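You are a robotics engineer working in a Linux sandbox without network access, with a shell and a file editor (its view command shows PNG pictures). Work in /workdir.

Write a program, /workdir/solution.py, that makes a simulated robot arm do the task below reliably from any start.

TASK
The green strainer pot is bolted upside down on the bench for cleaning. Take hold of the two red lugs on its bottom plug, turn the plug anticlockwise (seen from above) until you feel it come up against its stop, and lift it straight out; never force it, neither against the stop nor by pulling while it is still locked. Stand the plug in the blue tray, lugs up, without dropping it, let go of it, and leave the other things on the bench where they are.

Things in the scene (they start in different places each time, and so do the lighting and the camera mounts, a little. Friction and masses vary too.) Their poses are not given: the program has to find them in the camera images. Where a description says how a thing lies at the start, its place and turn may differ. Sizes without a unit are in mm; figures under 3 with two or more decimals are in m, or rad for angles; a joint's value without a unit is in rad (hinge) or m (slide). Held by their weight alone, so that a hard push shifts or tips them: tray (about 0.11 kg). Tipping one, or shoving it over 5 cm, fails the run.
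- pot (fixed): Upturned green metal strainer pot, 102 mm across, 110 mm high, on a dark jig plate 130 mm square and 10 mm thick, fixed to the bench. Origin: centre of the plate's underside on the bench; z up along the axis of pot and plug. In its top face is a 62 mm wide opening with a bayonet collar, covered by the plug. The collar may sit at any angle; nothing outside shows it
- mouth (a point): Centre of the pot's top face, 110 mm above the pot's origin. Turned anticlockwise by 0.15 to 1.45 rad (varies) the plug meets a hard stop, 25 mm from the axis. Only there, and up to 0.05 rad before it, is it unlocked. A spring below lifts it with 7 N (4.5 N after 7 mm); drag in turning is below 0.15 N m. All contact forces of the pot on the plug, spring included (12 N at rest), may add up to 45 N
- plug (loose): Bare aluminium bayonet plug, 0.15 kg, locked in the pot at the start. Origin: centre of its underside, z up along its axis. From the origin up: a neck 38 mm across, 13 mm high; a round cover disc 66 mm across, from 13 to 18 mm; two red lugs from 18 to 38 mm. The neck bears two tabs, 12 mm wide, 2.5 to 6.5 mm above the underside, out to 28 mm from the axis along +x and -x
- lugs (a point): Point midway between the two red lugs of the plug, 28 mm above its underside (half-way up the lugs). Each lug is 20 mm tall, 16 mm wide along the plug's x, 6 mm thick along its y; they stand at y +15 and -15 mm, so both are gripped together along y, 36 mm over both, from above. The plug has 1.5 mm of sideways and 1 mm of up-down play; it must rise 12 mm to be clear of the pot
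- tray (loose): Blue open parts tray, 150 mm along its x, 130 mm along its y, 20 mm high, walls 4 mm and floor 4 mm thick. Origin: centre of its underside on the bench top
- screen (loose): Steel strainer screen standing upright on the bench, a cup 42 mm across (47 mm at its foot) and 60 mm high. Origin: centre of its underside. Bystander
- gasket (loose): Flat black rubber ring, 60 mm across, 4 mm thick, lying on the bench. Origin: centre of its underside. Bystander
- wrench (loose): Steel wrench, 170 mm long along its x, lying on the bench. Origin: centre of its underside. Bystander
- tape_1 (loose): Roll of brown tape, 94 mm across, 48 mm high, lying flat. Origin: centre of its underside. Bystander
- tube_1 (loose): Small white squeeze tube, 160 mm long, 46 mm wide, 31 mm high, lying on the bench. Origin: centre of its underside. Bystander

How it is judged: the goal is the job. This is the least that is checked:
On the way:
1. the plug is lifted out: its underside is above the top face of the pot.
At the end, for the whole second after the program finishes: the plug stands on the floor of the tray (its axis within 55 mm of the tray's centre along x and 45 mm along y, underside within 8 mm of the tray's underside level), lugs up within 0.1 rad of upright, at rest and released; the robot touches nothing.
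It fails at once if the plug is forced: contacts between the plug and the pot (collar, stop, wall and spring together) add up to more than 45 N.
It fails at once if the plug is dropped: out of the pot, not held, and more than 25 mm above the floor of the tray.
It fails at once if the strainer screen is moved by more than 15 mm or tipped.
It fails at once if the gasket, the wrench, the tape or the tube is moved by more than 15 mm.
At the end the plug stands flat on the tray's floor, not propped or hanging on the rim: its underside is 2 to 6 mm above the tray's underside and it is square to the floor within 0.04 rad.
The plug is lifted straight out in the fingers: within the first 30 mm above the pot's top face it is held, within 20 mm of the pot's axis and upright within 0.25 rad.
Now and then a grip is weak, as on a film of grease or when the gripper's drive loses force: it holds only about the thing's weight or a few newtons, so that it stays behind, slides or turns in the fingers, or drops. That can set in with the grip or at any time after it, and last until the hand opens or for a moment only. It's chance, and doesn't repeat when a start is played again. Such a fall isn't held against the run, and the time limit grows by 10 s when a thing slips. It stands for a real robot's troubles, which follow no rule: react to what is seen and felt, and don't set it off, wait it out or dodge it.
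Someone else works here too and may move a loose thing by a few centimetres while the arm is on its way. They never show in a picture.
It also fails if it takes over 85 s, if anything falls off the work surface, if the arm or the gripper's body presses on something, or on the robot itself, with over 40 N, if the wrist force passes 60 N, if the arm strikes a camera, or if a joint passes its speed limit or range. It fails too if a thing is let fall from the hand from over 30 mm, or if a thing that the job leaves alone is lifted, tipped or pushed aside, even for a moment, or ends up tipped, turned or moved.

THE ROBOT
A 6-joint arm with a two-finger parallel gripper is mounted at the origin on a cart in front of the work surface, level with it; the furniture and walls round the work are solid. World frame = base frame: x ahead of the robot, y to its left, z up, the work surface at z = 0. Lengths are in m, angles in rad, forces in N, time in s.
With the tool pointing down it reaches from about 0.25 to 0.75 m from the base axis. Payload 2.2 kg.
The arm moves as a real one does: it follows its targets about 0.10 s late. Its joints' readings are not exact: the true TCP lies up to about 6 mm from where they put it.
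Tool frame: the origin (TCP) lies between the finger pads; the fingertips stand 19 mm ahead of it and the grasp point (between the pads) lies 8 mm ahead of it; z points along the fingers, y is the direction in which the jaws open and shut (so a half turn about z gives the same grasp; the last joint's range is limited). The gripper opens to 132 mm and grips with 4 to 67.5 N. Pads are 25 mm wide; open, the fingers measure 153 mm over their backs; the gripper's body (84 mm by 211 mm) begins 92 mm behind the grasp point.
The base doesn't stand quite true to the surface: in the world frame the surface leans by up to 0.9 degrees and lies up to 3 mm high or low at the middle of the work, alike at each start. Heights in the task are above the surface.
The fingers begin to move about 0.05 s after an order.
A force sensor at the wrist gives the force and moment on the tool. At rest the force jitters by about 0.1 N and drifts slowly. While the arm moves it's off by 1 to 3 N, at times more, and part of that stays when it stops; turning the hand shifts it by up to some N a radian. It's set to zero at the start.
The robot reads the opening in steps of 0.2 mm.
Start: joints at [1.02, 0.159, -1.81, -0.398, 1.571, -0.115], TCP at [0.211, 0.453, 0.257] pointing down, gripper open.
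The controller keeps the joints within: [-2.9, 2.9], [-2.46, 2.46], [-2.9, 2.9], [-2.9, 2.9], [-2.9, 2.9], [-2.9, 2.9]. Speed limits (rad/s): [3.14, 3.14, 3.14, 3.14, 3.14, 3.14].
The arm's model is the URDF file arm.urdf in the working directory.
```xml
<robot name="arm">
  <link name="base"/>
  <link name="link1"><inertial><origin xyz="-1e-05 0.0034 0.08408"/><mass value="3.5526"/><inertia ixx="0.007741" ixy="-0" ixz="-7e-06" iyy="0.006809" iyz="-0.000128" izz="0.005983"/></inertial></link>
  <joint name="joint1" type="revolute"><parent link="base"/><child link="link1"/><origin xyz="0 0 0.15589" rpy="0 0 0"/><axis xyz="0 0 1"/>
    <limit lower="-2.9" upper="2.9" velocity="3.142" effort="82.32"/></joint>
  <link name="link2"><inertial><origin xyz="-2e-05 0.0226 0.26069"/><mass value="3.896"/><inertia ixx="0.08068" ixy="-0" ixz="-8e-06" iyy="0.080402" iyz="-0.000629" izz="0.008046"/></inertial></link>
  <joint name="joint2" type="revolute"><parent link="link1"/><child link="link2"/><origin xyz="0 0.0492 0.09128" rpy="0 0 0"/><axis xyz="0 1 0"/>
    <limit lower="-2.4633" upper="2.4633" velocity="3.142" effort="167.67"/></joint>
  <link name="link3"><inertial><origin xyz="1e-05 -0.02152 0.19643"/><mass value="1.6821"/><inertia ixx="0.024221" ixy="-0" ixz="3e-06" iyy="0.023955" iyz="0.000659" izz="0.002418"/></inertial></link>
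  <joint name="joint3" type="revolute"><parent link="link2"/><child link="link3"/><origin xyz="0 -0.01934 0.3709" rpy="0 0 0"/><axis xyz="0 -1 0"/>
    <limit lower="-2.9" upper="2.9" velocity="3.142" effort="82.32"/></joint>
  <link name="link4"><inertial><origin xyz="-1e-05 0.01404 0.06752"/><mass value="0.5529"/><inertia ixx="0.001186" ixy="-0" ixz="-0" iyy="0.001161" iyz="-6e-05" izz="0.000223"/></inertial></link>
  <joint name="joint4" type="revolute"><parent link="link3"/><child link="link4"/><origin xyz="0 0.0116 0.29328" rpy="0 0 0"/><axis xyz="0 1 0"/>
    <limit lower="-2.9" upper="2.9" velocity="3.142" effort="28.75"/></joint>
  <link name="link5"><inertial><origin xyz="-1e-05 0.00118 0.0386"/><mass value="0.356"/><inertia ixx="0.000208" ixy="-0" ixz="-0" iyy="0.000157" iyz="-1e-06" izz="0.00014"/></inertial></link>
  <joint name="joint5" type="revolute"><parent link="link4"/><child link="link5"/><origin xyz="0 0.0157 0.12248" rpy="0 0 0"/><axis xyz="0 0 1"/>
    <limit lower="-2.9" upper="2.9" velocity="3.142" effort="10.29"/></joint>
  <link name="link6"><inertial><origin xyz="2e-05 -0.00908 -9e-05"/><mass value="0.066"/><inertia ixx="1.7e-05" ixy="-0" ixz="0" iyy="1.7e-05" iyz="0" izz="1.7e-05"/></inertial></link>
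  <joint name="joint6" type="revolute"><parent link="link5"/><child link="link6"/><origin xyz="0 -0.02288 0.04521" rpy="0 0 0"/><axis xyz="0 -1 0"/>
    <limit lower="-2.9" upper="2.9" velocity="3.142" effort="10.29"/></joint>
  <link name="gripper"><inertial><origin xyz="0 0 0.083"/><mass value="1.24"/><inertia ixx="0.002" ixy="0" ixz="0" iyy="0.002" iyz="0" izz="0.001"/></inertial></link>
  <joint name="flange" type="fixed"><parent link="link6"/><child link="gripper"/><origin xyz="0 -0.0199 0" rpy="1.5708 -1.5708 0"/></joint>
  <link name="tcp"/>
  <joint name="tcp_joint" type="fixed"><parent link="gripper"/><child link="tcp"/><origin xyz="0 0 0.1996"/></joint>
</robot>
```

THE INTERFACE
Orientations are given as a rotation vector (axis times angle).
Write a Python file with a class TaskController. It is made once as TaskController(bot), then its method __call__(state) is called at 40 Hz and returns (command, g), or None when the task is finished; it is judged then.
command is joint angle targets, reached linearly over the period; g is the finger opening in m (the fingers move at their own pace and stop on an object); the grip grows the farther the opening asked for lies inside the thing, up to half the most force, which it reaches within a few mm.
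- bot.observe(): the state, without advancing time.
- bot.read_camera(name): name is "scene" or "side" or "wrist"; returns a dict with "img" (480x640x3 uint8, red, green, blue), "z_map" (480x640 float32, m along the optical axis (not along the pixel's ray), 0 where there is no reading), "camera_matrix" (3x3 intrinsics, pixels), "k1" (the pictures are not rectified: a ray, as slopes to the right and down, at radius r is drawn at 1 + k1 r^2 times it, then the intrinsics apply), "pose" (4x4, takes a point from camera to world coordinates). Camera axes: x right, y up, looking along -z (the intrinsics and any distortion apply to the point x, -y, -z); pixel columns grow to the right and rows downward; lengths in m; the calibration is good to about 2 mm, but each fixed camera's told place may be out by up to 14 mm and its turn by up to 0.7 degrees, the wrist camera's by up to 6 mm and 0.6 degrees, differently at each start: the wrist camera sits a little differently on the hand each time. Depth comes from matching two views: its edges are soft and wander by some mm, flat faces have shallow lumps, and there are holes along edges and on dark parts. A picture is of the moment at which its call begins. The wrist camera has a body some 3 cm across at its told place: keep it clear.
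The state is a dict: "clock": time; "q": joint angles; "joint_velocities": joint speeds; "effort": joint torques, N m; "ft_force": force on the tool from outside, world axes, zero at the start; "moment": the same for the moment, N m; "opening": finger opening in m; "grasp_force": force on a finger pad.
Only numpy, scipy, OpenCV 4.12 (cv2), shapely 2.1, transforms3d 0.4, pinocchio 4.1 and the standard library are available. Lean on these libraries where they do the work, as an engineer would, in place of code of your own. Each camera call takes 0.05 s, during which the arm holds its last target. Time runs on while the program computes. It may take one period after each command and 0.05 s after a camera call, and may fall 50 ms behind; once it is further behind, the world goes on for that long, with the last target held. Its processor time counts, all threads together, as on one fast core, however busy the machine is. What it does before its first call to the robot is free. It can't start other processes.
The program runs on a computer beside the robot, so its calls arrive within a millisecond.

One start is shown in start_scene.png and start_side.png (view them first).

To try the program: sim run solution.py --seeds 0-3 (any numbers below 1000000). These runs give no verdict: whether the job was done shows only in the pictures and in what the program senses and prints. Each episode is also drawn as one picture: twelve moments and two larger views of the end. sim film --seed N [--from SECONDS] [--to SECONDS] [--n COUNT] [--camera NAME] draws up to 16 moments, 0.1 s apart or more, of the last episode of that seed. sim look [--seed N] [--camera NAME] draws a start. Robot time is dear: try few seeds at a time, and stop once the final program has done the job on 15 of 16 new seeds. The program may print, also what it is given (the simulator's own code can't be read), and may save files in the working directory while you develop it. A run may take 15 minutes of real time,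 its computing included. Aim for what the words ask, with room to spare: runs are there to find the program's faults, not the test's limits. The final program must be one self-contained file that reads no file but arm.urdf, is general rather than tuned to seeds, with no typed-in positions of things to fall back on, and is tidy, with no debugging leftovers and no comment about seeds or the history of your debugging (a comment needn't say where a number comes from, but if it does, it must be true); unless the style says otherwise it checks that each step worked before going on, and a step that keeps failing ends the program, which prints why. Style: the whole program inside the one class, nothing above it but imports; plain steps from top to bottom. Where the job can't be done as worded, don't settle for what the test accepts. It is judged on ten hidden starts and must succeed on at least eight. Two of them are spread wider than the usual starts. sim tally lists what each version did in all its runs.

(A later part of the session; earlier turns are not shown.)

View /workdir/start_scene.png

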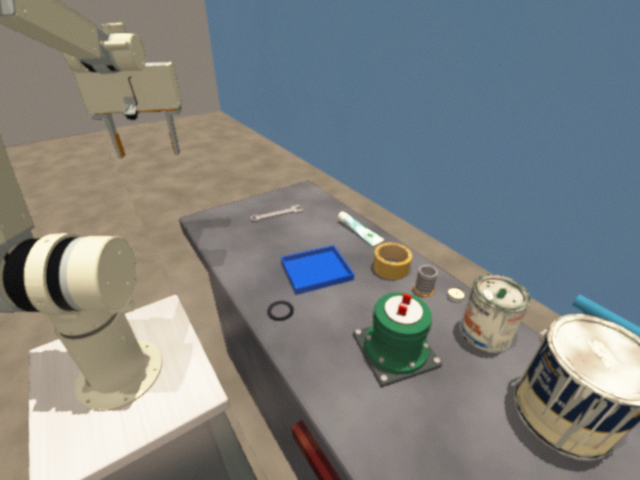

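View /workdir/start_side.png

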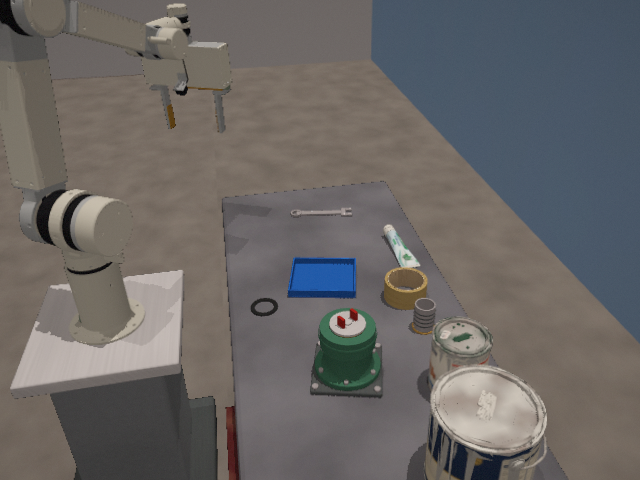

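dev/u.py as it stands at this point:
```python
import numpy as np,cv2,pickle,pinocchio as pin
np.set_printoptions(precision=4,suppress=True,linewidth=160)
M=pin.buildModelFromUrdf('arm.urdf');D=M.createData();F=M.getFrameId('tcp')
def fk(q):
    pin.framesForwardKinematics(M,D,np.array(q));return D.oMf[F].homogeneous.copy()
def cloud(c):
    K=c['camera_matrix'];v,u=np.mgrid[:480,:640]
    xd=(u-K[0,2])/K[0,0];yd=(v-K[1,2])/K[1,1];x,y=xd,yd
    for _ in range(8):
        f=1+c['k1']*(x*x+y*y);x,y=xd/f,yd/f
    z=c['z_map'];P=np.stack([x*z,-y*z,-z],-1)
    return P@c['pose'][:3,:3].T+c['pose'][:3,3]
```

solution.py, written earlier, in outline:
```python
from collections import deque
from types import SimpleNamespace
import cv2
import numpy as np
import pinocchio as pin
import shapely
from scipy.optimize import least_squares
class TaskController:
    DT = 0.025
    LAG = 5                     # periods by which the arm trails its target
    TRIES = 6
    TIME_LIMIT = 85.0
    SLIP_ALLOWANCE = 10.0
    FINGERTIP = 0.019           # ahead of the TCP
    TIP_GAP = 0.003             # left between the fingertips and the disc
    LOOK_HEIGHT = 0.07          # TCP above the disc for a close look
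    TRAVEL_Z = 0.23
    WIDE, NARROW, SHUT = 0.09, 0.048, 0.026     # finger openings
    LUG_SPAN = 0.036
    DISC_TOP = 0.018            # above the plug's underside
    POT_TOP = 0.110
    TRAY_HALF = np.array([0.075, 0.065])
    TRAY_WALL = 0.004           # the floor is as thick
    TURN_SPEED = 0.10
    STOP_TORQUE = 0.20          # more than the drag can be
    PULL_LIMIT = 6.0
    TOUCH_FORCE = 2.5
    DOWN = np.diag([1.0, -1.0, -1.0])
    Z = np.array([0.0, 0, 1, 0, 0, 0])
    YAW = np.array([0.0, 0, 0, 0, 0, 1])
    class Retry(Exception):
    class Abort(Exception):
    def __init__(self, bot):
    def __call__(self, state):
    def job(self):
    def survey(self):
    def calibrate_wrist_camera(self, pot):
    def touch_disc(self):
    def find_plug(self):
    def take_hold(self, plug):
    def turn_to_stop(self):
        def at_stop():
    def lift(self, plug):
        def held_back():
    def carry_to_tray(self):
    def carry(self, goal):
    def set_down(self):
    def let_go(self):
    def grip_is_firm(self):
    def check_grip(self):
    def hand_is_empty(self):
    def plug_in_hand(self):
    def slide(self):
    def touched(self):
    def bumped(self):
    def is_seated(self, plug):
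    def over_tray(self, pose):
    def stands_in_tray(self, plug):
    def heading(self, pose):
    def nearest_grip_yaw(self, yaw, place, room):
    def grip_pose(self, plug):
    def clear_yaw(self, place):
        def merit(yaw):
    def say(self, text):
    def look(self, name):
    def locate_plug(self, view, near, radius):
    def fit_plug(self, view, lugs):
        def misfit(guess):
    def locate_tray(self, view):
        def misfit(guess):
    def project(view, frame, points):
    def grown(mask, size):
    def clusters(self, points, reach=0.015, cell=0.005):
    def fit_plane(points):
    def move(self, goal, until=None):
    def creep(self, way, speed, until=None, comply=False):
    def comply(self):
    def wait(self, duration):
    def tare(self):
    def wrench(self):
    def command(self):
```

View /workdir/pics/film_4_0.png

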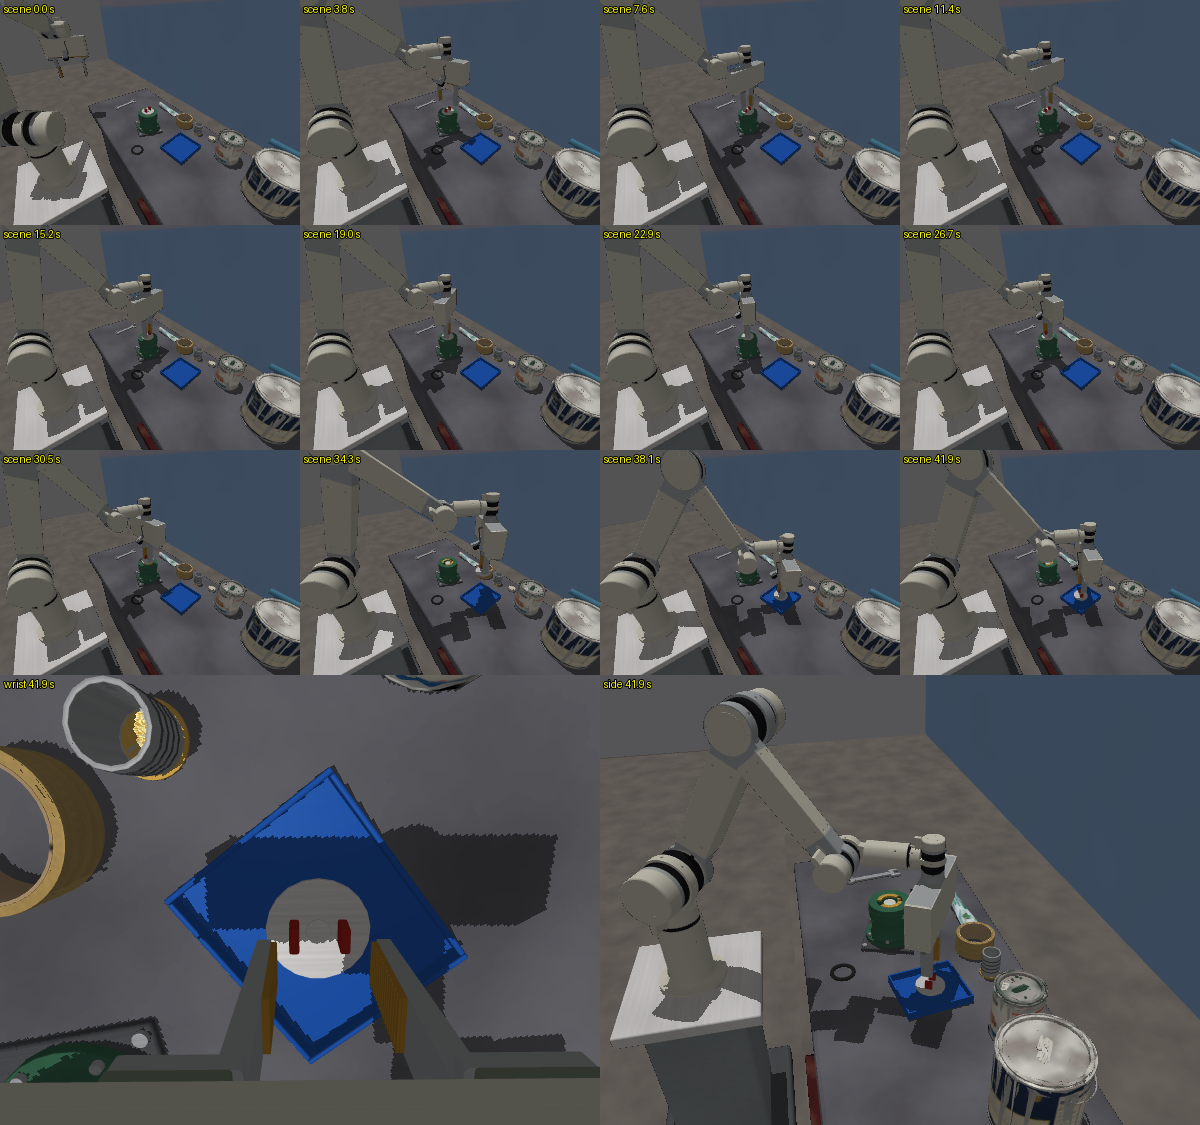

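```bash
cd /workdir; cat > dev/pj.py <<'E'
import sys,pickle,numpy as np
sys.path.insert(0,'.')
from solution import TaskController as T
from u import *
np.set_printoptions(precision=2,suppress=True,linewidth=200,floatmode='fixed')
L=pickle.load(open('dev/log_%s.pkl'%sys.argv[1],'rb'));a,b,k=float(sys.argv[2]),float(sys.argv[3]),int(sys.argv[4])
l0=[l for l in L if l['phase']=='turn_to_stop'][0]
for l in [l for l in L if a<=l['clock']<=b][::k]:
    q=l['q'];g=pin.computeGeneralizedGravity(M,D,q).copy()
    print('%.2f'%l['clock'],'dq',(q-l0['q'])[:5]*1e3,'eff-g',(l['effort']-g)[:5],'F',l['w'][:3], (l['pose']-l0['pose'])[:3]*1e3)
print(pin.computeFrameJacobian(M,D,l0['q'],F,pin.LOCAL_WORLD_ALIGNED)[:3])
E
python3 dev/pj.py 46868 10 33 10
```

```text
10.00 dq [ 0.89  6.29  1.48 -5.25  0.37] eff-g [ 6.42 10.82 -5.12 -1.56  0.46] F [-0.04 -0.25 -0.01] [ 1.13  0.21 -2.33]
10.25 dq [  1.48   9.39  -0.25 -10.10   0.39] eff-g [ 5.13 10.82 -5.13 -1.56  0.33] F [-0.57 -0.04  0.24] [ 1.13  0.21 -3.58]
10.50 dq [  1.83  10.24  -0.65 -12.15   0.32] eff-g [ 4.78  8.56 -4.64 -0.50  0.21] F [-1.48 -0.40  3.32] [ 1.13  0.21 -3.08]
10.75 dq [ 1.80  8.84 -0.29 -7.37  0.37] eff-g [  3.72 -20.87   4.80   3.89   0.09] F [ 1.23 -0.84  4.43] [ 1.13  0.21 10.81]
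11.00 dq [  1.83 -54.17  39.06 102.40   0.37] eff-g [ 2.77 -4.14  2.60  1.58  0.08] F [ 0.35 -0.44  0.56] [ 1.13  0.21 31.92]
11.25 dq [  1.80 -67.83  50.23 123.43   0.36] eff-g [  0.99 -11.38   5.30   1.52  -0.05] F [-0.25 -0.17 -0.27] [ 1.13  0.21 31.92]
11.55 dq [  1.81 -68.61  50.13 110.83   0.37] eff-g [-1.77 13.69 -7.01 -1.05 -0.21] F [ 0.32 -0.14  0.74] [ 0.00  0.00 25.00]
11.80 dq [  1.82 -61.75  40.76  98.75   0.37] eff-g [-3.94 10.53 -5.14 -1.54 -0.33] F [ 0.11 -0.13  0.15] [ 0.00  0.00 25.00]
12.05 dq [  1.81 -59.22  38.99  96.65   0.37] eff-g [-6.16 12.62 -5.74 -1.69 -0.46] F [-0.29  0.26 -0.11] [ 0.00  0.00 23.00]
12.30 dq [  0.38 -48.30  30.88  78.87   0.37] eff-g [-5.35 11.05 -5.20 -1.63 -0.60] F [-0.49  0.50 -0.23] [ 0.00  0.00 18.00]
12.55 dq [  0.02 -36.80  22.95  59.33   0.38] eff-g [-5.32 11.22 -5.26 -1.61 -0.73] F [-0.20  0.61  0.48] [ 0.00  0.00 13.00]
12.80 dq [  0.02 -25.15  15.21  39.95  -0.05] eff-g [-4.92 11.25 -5.24 -1.61 -0.57] F [-0.32  0.57  0.16] [0.00 0.00 8.00]
13.05 dq [  0.00 -13.24   7.78  20.55  -0.04] eff-g [-4.37 11.28 -5.22 -1.61 -0.54] F [-0.10 -0.06  0.22] [0.00 0.00 3.00]
13.30 dq [-0.01 -1.35  0.72  1.91 -0.03] eff-g [-3.70  8.96 -4.67 -1.47 -0.50] F [ 0.15 -0.09 -0.70] [0.00 0.00 0.00]
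13.55 dq [-0.01  0.00 -0.02  0.08 -0.04] eff-g [-3.07  8.94 -4.63 -1.52 -0.48] F [-0.03  0.01 -0.03] [0.00 0.00 0.00]
13.80 dq [ 0.01  0.01 -0.04  0.06 -0.04] eff-g [-2.42  7.83 -4.38 -1.47 -0.46] F [-0.22 -0.04 -0.01] [0.00 0.00 0.00]
14.05 dq [ 0.03  0.01  0.01  0.01 -0.01] eff-g [-1.78  6.74 -4.14 -1.41 -0.42] F [ 0.36  0.37 -0.06] [0.00 0.00 0.00]
14.30 dq [ 0.02 -0.00 -0.01  0.01 -0.01] eff-g [-1.15  5.65 -3.91 -1.33 -0.41] F [ 0.70  0.36 -0.01] [0.00 0.00 0.00]
14.60 dq [ 0.02 -0.01  0.01  0.02 -0.01] eff-g [-0.39  4.35 -3.63 -1.25 -0.38] F [0.65 0.52 0.12] [0.00 0.00 0.00]
14.85 dq [ 0.00  0.01 -0.01  0.02 -0.05] eff-g [ 0.26  3.27 -3.39 -1.18 -0.35] F [ 0.10 -0.22  0.23] [0.00 0.00 0.00]
15.10 dq [-0.00  0.00 -0.01  0.03 -0.05] eff-g [ 0.91  2.21 -3.16 -1.12 -0.32] F [0.28 0.31 0.67] [0.00 0.00 0.00]
15.35 dq [ 0.02 -0.00 -0.00  0.04 -0.06] eff-g [ 1.56  1.13 -2.91 -1.06 -0.28] F [ 0.40 -0.45  0.22] [0.00 0.00 0.00]
15.60 dq [ 0.02  0.01 -0.00  0.02 -0.05] eff-g [ 2.22  0.06 -2.68 -0.99 -0.25] F [ 0.54 -0.63  0.49] [0.00 0.00 0.00]
15.85 dq [-0.01  0.00 -0.01  0.02 -0.05] eff-g [ 2.85 -1.00 -2.45 -0.93 -0.21] F [0.33 0.11 0.38] [0.00 0.00 0.00]
16.10 dq [-0.02 -0.00 -0.01  0.02 -0.06] eff-g [ 3.50 -2.08 -2.21 -0.86 -0.17] F [0.78 0.07 0.49] [0.00 0.00 0.00]
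16.35 dq [-0.02  0.01  0.00  0.04 -0.05] eff-g [ 4.16 -3.15 -1.97 -0.80 -0.14] F [ 0.27 -0.21  0.47] [0.00 0.00 0.00]
16.60 dq [-0.01 -0.00 -0.01  0.02 -0.06] eff-g [ 4.81 -4.23 -1.73 -0.74 -0.10] F [ 0.31 -0.18  0.47] [0.00 0.00 0.00]
16.85 dq [ 0.02 -0.01 -0.00  0.02 -0.05] eff-g [ 5.46 -5.29 -1.49 -0.67 -0.06] F [0.48 0.02 0.53] [0.00 0.00 0.00]
17.10 dq [ 0.01  0.01  0.00  0.02 -0.05] eff-g [ 6.11 -6.37 -1.25 -0.61 -0.03] F [0.74 0.21 0.74] [0.00 0.00 0.00]
17.35 dq [ 0.06  0.01  0.02  0.02 -0.15] eff-g [ 5.87 -7.44 -1.01 -0.54  0.01] F [ 0.59 -0.85 -0.10] [0.00 0.00 0.00]
17.60 dq [ 0.84 -0.01  0.02  0.02 -0.15] eff-g [ 5.66 -8.51 -0.78 -0.47  0.10] F [ 0.34 -0.77 -0.35] [0.00 0.00 0.00]
17.85 dq [ 0.93 -0.02 -0.00  0.03 -0.05] eff-g [ 5.27 -9.58 -0.54 -0.41  0.16] F [0.41 0.39 0.03] [0.00 0.00 0.00]
18.10 dq [ 0.95 -0.01 -0.02  0.02 -0.06] eff-g [  4.82 -10.63  -0.31  -0.35   0.20] F [ 0.34 -0.08  0.45] [0.00 0.00 0.00]
18.35 dq [ 0.93 -0.02  0.02  0.03 -0.05] eff-g [  4.36 -11.71  -0.07  -0.28   0.24] F [ 0.55 -0.11  0.52] [0.00 0.00 0.00]
18.60 dq [ 0.94  0.00 -0.00  0.01 -0.06] eff-g [  3.91 -12.78   0.17  -0.22   0.27] F [-0.06  0.33  0.65] [0.00 0.00 0.00]
18.85 dq [ 0.92 -0.22 -0.10  0.12 -0.08] eff-g [  3.46 -12.93   0.45  -0.17   0.31] F [ 1.48  0.22 -4.61] [0.00 0.00 0.00]
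19.10 dq [ 0.93 -0.21 -0.12  0.12 -0.08] eff-g [  3.01 -13.51   0.83  -0.14   0.35] F [ 1.65 -0.22 -4.41] [0.00 0.00 0.00]
19.35 dq [ 0.92 -0.23 -0.11  0.12 -0.09] eff-g [  2.58 -14.09   1.20  -0.12   0.40] F [ 1.44 -0.28 -5.00] [0.00 0.00 0.00]
19.60 dq [ 0.92 -0.20 -0.12  0.13 -0.10] eff-g [  2.16 -14.67   1.58  -0.09   0.45] F [ 2.01  0.19 -4.65] [0.00 0.00 0.00]
19.85 dq [ 0.92 -0.21 -0.12  0.11 -0.08] eff-g [  1.72 -15.26   1.95  -0.07   0.50] F [ 1.42 -0.31 -4.86] [0.00 0.00 0.00]
20.10 dq [ 0.90 -0.38 -0.22  0.20 -0.10] eff-g [  1.29 -15.06   2.35  -0.04   0.55] F [ 3.63 -0.39 -9.83] [ 0.02 -0.00  0.00]
20.35 dq [ 0.91 -0.39 -0.23  0.21 -0.14] eff-g [  0.85 -14.87   3.10  -0.02   0.61] F [ 3.00 -0.44 -9.52] [ 0.06 -0.01  0.00]
20.60 dq [ 0.91 -0.39 -0.23  0.21 -0.14] eff-g [  0.41 -14.48   4.01   0.02   0.68] F [ 3.62 -0.51 -9.49] [ 0.11 -0.01  0.00]
20.85 dq [ 0.92 -0.40 -0.23  0.20 -0.14] eff-g [ -0.04 -13.85   5.11   0.08   0.75] F [ 3.16 -0.65 -9.09] [ 0.15 -0.02  0.00]
21.10 dq [ 0.89 -0.39 -0.23  0.20 -0.15] eff-g [ -0.51 -13.03   6.37   0.18   0.82] F [ 3.38 -0.29 -9.31] [ 0.20 -0.03  0.00]
21.35 dq [ 0.90 -0.39 -0.23  0.19 -0.14] eff-g [ -0.99 -11.93   7.82   0.30   0.89] F [ 3.21 -0.45 -9.41] [ 0.25 -0.03  0.00]
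21.60 dq [ 0.90 -0.34 -0.08  0.31 -0.04] eff-g [ -1.47 -10.75   9.00   0.40   0.90] F [  2.62  -0.48 -11.40] [ 0.28 -0.03  0.00]
21.85 dq [ 0.89 -0.29  0.61  1.45  0.08] eff-g [-1.95 -9.63  9.27 -0.13  0.88] F [  3.03  -0.42 -13.17] [ 0.30 -0.04  0.00]
22.10 dq [ 0.92 -0.26  0.66  1.49  0.12] eff-g [-2.44 -8.53  9.80 -0.52  0.86] F [  2.06  -0.28 -14.01] [ 0.31 -0.04  0.00]
22.35 dq [ 0.92 -0.24  0.71  1.54  0.11] eff-g [-2.94 -7.49 10.25 -0.92  0.82] F [  1.69   0.59 -15.38] [ 0.31 -0.04  0.00]
22.60 dq [ 0.92 -0.21  0.78  1.57  0.15] eff-g [-3.45 -6.51 10.65 -1.34  0.78] F [  1.05   0.35 -15.61] [ 0.31 -0.04  0.00]
22.85 dq [ 0.92 -0.22  0.84  1.60  0.16] eff-g [-3.97 -5.56 11.00 -1.77  0.74] F [  1.52   0.69 -16.46] [ 0.31 -0.04  0.00]
23.10 dq [ 0.94 -0.20  0.87  1.63  0.16] eff-g [-4.49 -4.64 11.29 -2.21  0.69] F [  0.71   0.68 -16.61] [ 0.31 -0.04  0.00]
23.35 dq [ 0.93 -0.18  0.93  1.65  0.16] eff-g [-5.01 -3.74 11.54 -2.66  0.64] F [  0.91   0.79 -17.11] [ 0.31 -0.04  0.00]
23.60 dq [ 0.95 -0.17  0.97  1.66  0.19] eff-g [-5.55 -2.87 11.74 -3.12  0.58] F [  0.93   0.66 -17.35] [ 0.31 -0.04  0.00]
23.85 dq [ 0.94 -0.19  1.00  1.67  0.18] eff-g [-6.08 -2.02 11.91 -3.59  0.52] F [  0.69   0.92 -17.68] [ 0.31 -0.04  0.00]
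24.10 dq [ 0.95 -0.16  1.05  1.70  0.18] eff-g [-6.61 -1.18 12.02 -4.06  0.47] F [  0.52   0.82 -18.14] [ 0.31 -0.04  0.00]
24.35 dq [ 0.45 -0.17  1.07  1.69  0.72] eff-g [-6.20 -0.35 12.15 -4.53  0.19] F [  0.23   2.15 -17.48] [ 0.31 -0.04  0.00]
24.60 dq [ 0.27 -0.18  1.08  1.66  0.63] eff-g [-5.89  0.50 12.28 -5.01 -0.07] F [  0.39   1.85 -17.26] [ 0.31 -0.03  0.00]
24.85 dq [ 0.24 -0.15  1.01  1.23  0.53] eff-g [-5.60  1.32 12.44 -5.17 -0.28] F [ -0.67   0.91 -18.83] [ 0.31 -0.03  0.00]
25.10 dq [ 0.21 -0.14  1.01  1.01  0.49] eff-g [-5.28  2.09 12.65 -5.34 -0.47] F [ -0.40   0.64 -19.63] [ 0.31 -0.03  0.00]
25.35 dq [ 0.21 -0.14  0.99  0.76  0.46] eff-g [-4.94  2.82 12.88 -5.40 -0.64] F [ -0.81   0.52 -19.60] [ 0.31 -0.03  0.00]
25.60 dq [ 0.24 -0.15  1.00  0.52  0.28] eff-g [-4.63  3.56 13.10 -5.35 -0.68] F [ -0.18   0.62 -19.39] [ 0.31 -0.03  0.00]
25.85 dq [ 0.20 -0.16  1.01  0.24  0.13] eff-g [-4.31  4.34 13.31 -5.20 -0.70] F [ -0.68   0.51 -17.81] [ 0.31 -0.03  0.00]
26.10 dq [ 0.22 -0.20  1.32  0.20 -0.12] eff-g [-3.98  5.16 13.00 -5.09 -0.56] F [ -0.85   0.62 -16.09] [ 0.31 -0.03  0.00]
26.35 dq [ 0.20 -0.22  1.78  0.19 -0.22] eff-g [-3.64  6.06 11.97 -4.97 -0.49] F [ -1.94  -0.17 -14.37] [ 0.30 -0.03  0.00]
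26.60 dq [ 0.21 -0.32  2.13 -0.56 -0.21] eff-g [-3.30  7.07 10.73 -4.40 -0.39] F [ -3.09   0.14 -10.13] [ 0.28 -0.03  0.00]
26.85 dq [ 0.17 -0.60  3.05 -1.92 -0.81] eff-g [-2.92  8.21  8.14 -2.88  0.17] F [-4.02 -0.33  1.39] [ 0.26 -0.05  0.00]
27.10 dq [ 0.33 -0.66  4.48 -4.91  0.23] eff-g [-2.70  7.96  5.07 -1.61 -0.00] F [-5.90  3.29  3.79] [0.08 0.03 0.00]
27.35 dq [ 0.33 -0.64  4.49 -4.91  0.26] eff-g [-2.49  7.19  4.46 -1.69 -0.03] F [-6.20  3.25  3.49] [-0.08  0.12  0.00]
27.60 dq [ 0.34 -0.63  4.49 -4.92  0.27] eff-g [-2.27  6.39  3.84 -1.77 -0.03] F [-6.47  3.32  4.08] [-0.25  0.21  0.00]
27.85 dq [ 0.33 -0.65  4.49 -4.91  0.29] eff-g [-2.05  5.56  3.20 -1.85 -0.02] F [-6.96  3.26  3.91] [-0.43  0.30  0.00]
28.10 dq [ 0.30 -0.63  4.48 -4.88  0.17] eff-g [-1.84  4.71  2.55 -1.94 -0.02] F [-6.61  2.56  4.23] [-0.61  0.38  0.00]
28.35 dq [ 0.17 -0.64  4.40 -4.82 -0.34] eff-g [-1.82  4.43  2.24 -1.99 -0.02] F [-9.51 -1.23  4.84] [-0.63  0.39  0.00]
28.60 dq [ 0.20 -0.62  4.40 -4.81 -0.27] eff-g [-1.83  4.22  2.16 -1.99 -0.02] F [-8.54 -0.44  4.27] [-0.73  0.38  0.00]
28.85 dq [ 0.32 -0.62  4.49 -4.91  0.22] eff-g [-1.76  3.16  1.36 -2.09 -0.02] F [-5.99  2.99  3.15] [-0.92  0.42  0.05]
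29.15 dq [ 0.31 -0.61  4.48 -4.91  0.23] eff-g [-1.56 -0.29  1.45 -1.55 -0.02] F [-5.99  3.10  3.25] [-1.09  0.51  0.55]
29.40 dq [ 0.33 -0.63  4.49 -4.90  0.25] eff-g [-1.38 -4.02  1.72 -0.83 -0.02] F [-5.99  3.12  3.36] [-1.25  0.59  1.05]
29.65 dq [ 0.33 -0.62  4.51 -4.90  0.25] eff-g [-1.17 -7.73  1.97 -0.10 -0.02] F [-5.94  3.26  3.08] [-1.41  0.68  1.55]
29.90 dq [ 0.33 -0.62  4.48 -4.92  0.26] eff-g [ -0.98 -11.42   2.25   0.62  -0.03] F [-6.04  3.37  3.17] [-1.57  0.77  2.00]
30.20 dq [ 0.32 -1.73  4.60 -3.81  0.21] eff-g [ -0.73 -11.58   2.74   1.08  -0.03] F [-3.31  2.74  2.47] [-1.70  0.85  3.20]
30.45 dq [  0.21 -12.00   4.82   9.10  -0.04] eff-g [ 1.57 -9.44  0.11  2.23 -0.04] F [1.39 0.62 2.50] [-1.70  0.86  5.20]
30.70 dq [  0.17 -18.19   4.87  20.30  -0.16] eff-g [  3.84 -11.92   0.99   2.71   0.01] F [ 6.25  0.03 -2.81] [-1.66  0.85  7.20]
30.95 dq [  0.16 -22.77   6.92  26.88  -0.18] eff-g [  3.94 -11.54   2.11   3.13   0.01] F [ 7.97 -0.42 -2.61] [-1.43  0.85  9.20]
31.20 dq [  0.14 -26.99  10.29  35.39  -0.16] eff-g [  3.86 -11.60   2.54   2.94   0.02] F [ 7.45 -0.06 -2.89] [-1.21  0.84 11.20]
31.45 dq [  0.23 -31.84  12.39  47.13  -0.05] eff-g [  4.71 -11.20   5.43   1.45   0.02] F [ 0.42  0.61 -0.30] [-1.12  0.84 13.20]
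31.70 dq [  0.27 -35.85  16.49  53.57  -0.08] eff-g [  5.91 -11.09   5.35   1.36   0.05] F [ 0.73  0.39 -1.55] [-1.12  0.84 14.75]
32.00 dq [  1.92 -47.02  24.99  72.25  -0.03] eff-g [  5.20 -12.56   5.79   1.46   0.09] F [ 0.45  0.82 -1.77] [-1.12  0.84 22.25]
32.25 dq [  1.94 -63.26  36.67  98.33  -0.04] eff-g [ 4.86 -9.09  4.85  1.28  0.12] F [ 0.86  0.88 -1.79] [-1.12  0.84 26.00]
32.55 dq [  1.93 -71.63  43.32 119.56  -0.05] eff-g [  4.07 -22.36   9.51   1.70   0.15] F [ 0.10  0.80 -2.99] [-1.12  0.84 42.52]
32.80 dq [   1.93 -110.01   76.39  182.00   -0.06] eff-g [ 3.28 -7.47  4.01  1.47  0.17] F [ 0.62  0.64 -0.81] [-1.12  0.84 47.92]
[[-0.05 -0.11  0.47 -0.24  0.01  0.00]
 [ 0.47  0.00 -0.01  0.01  0.24 -0.00]
 [ 0.00 -0.47  0.36 -0.17  0.00 -0.00]]
```

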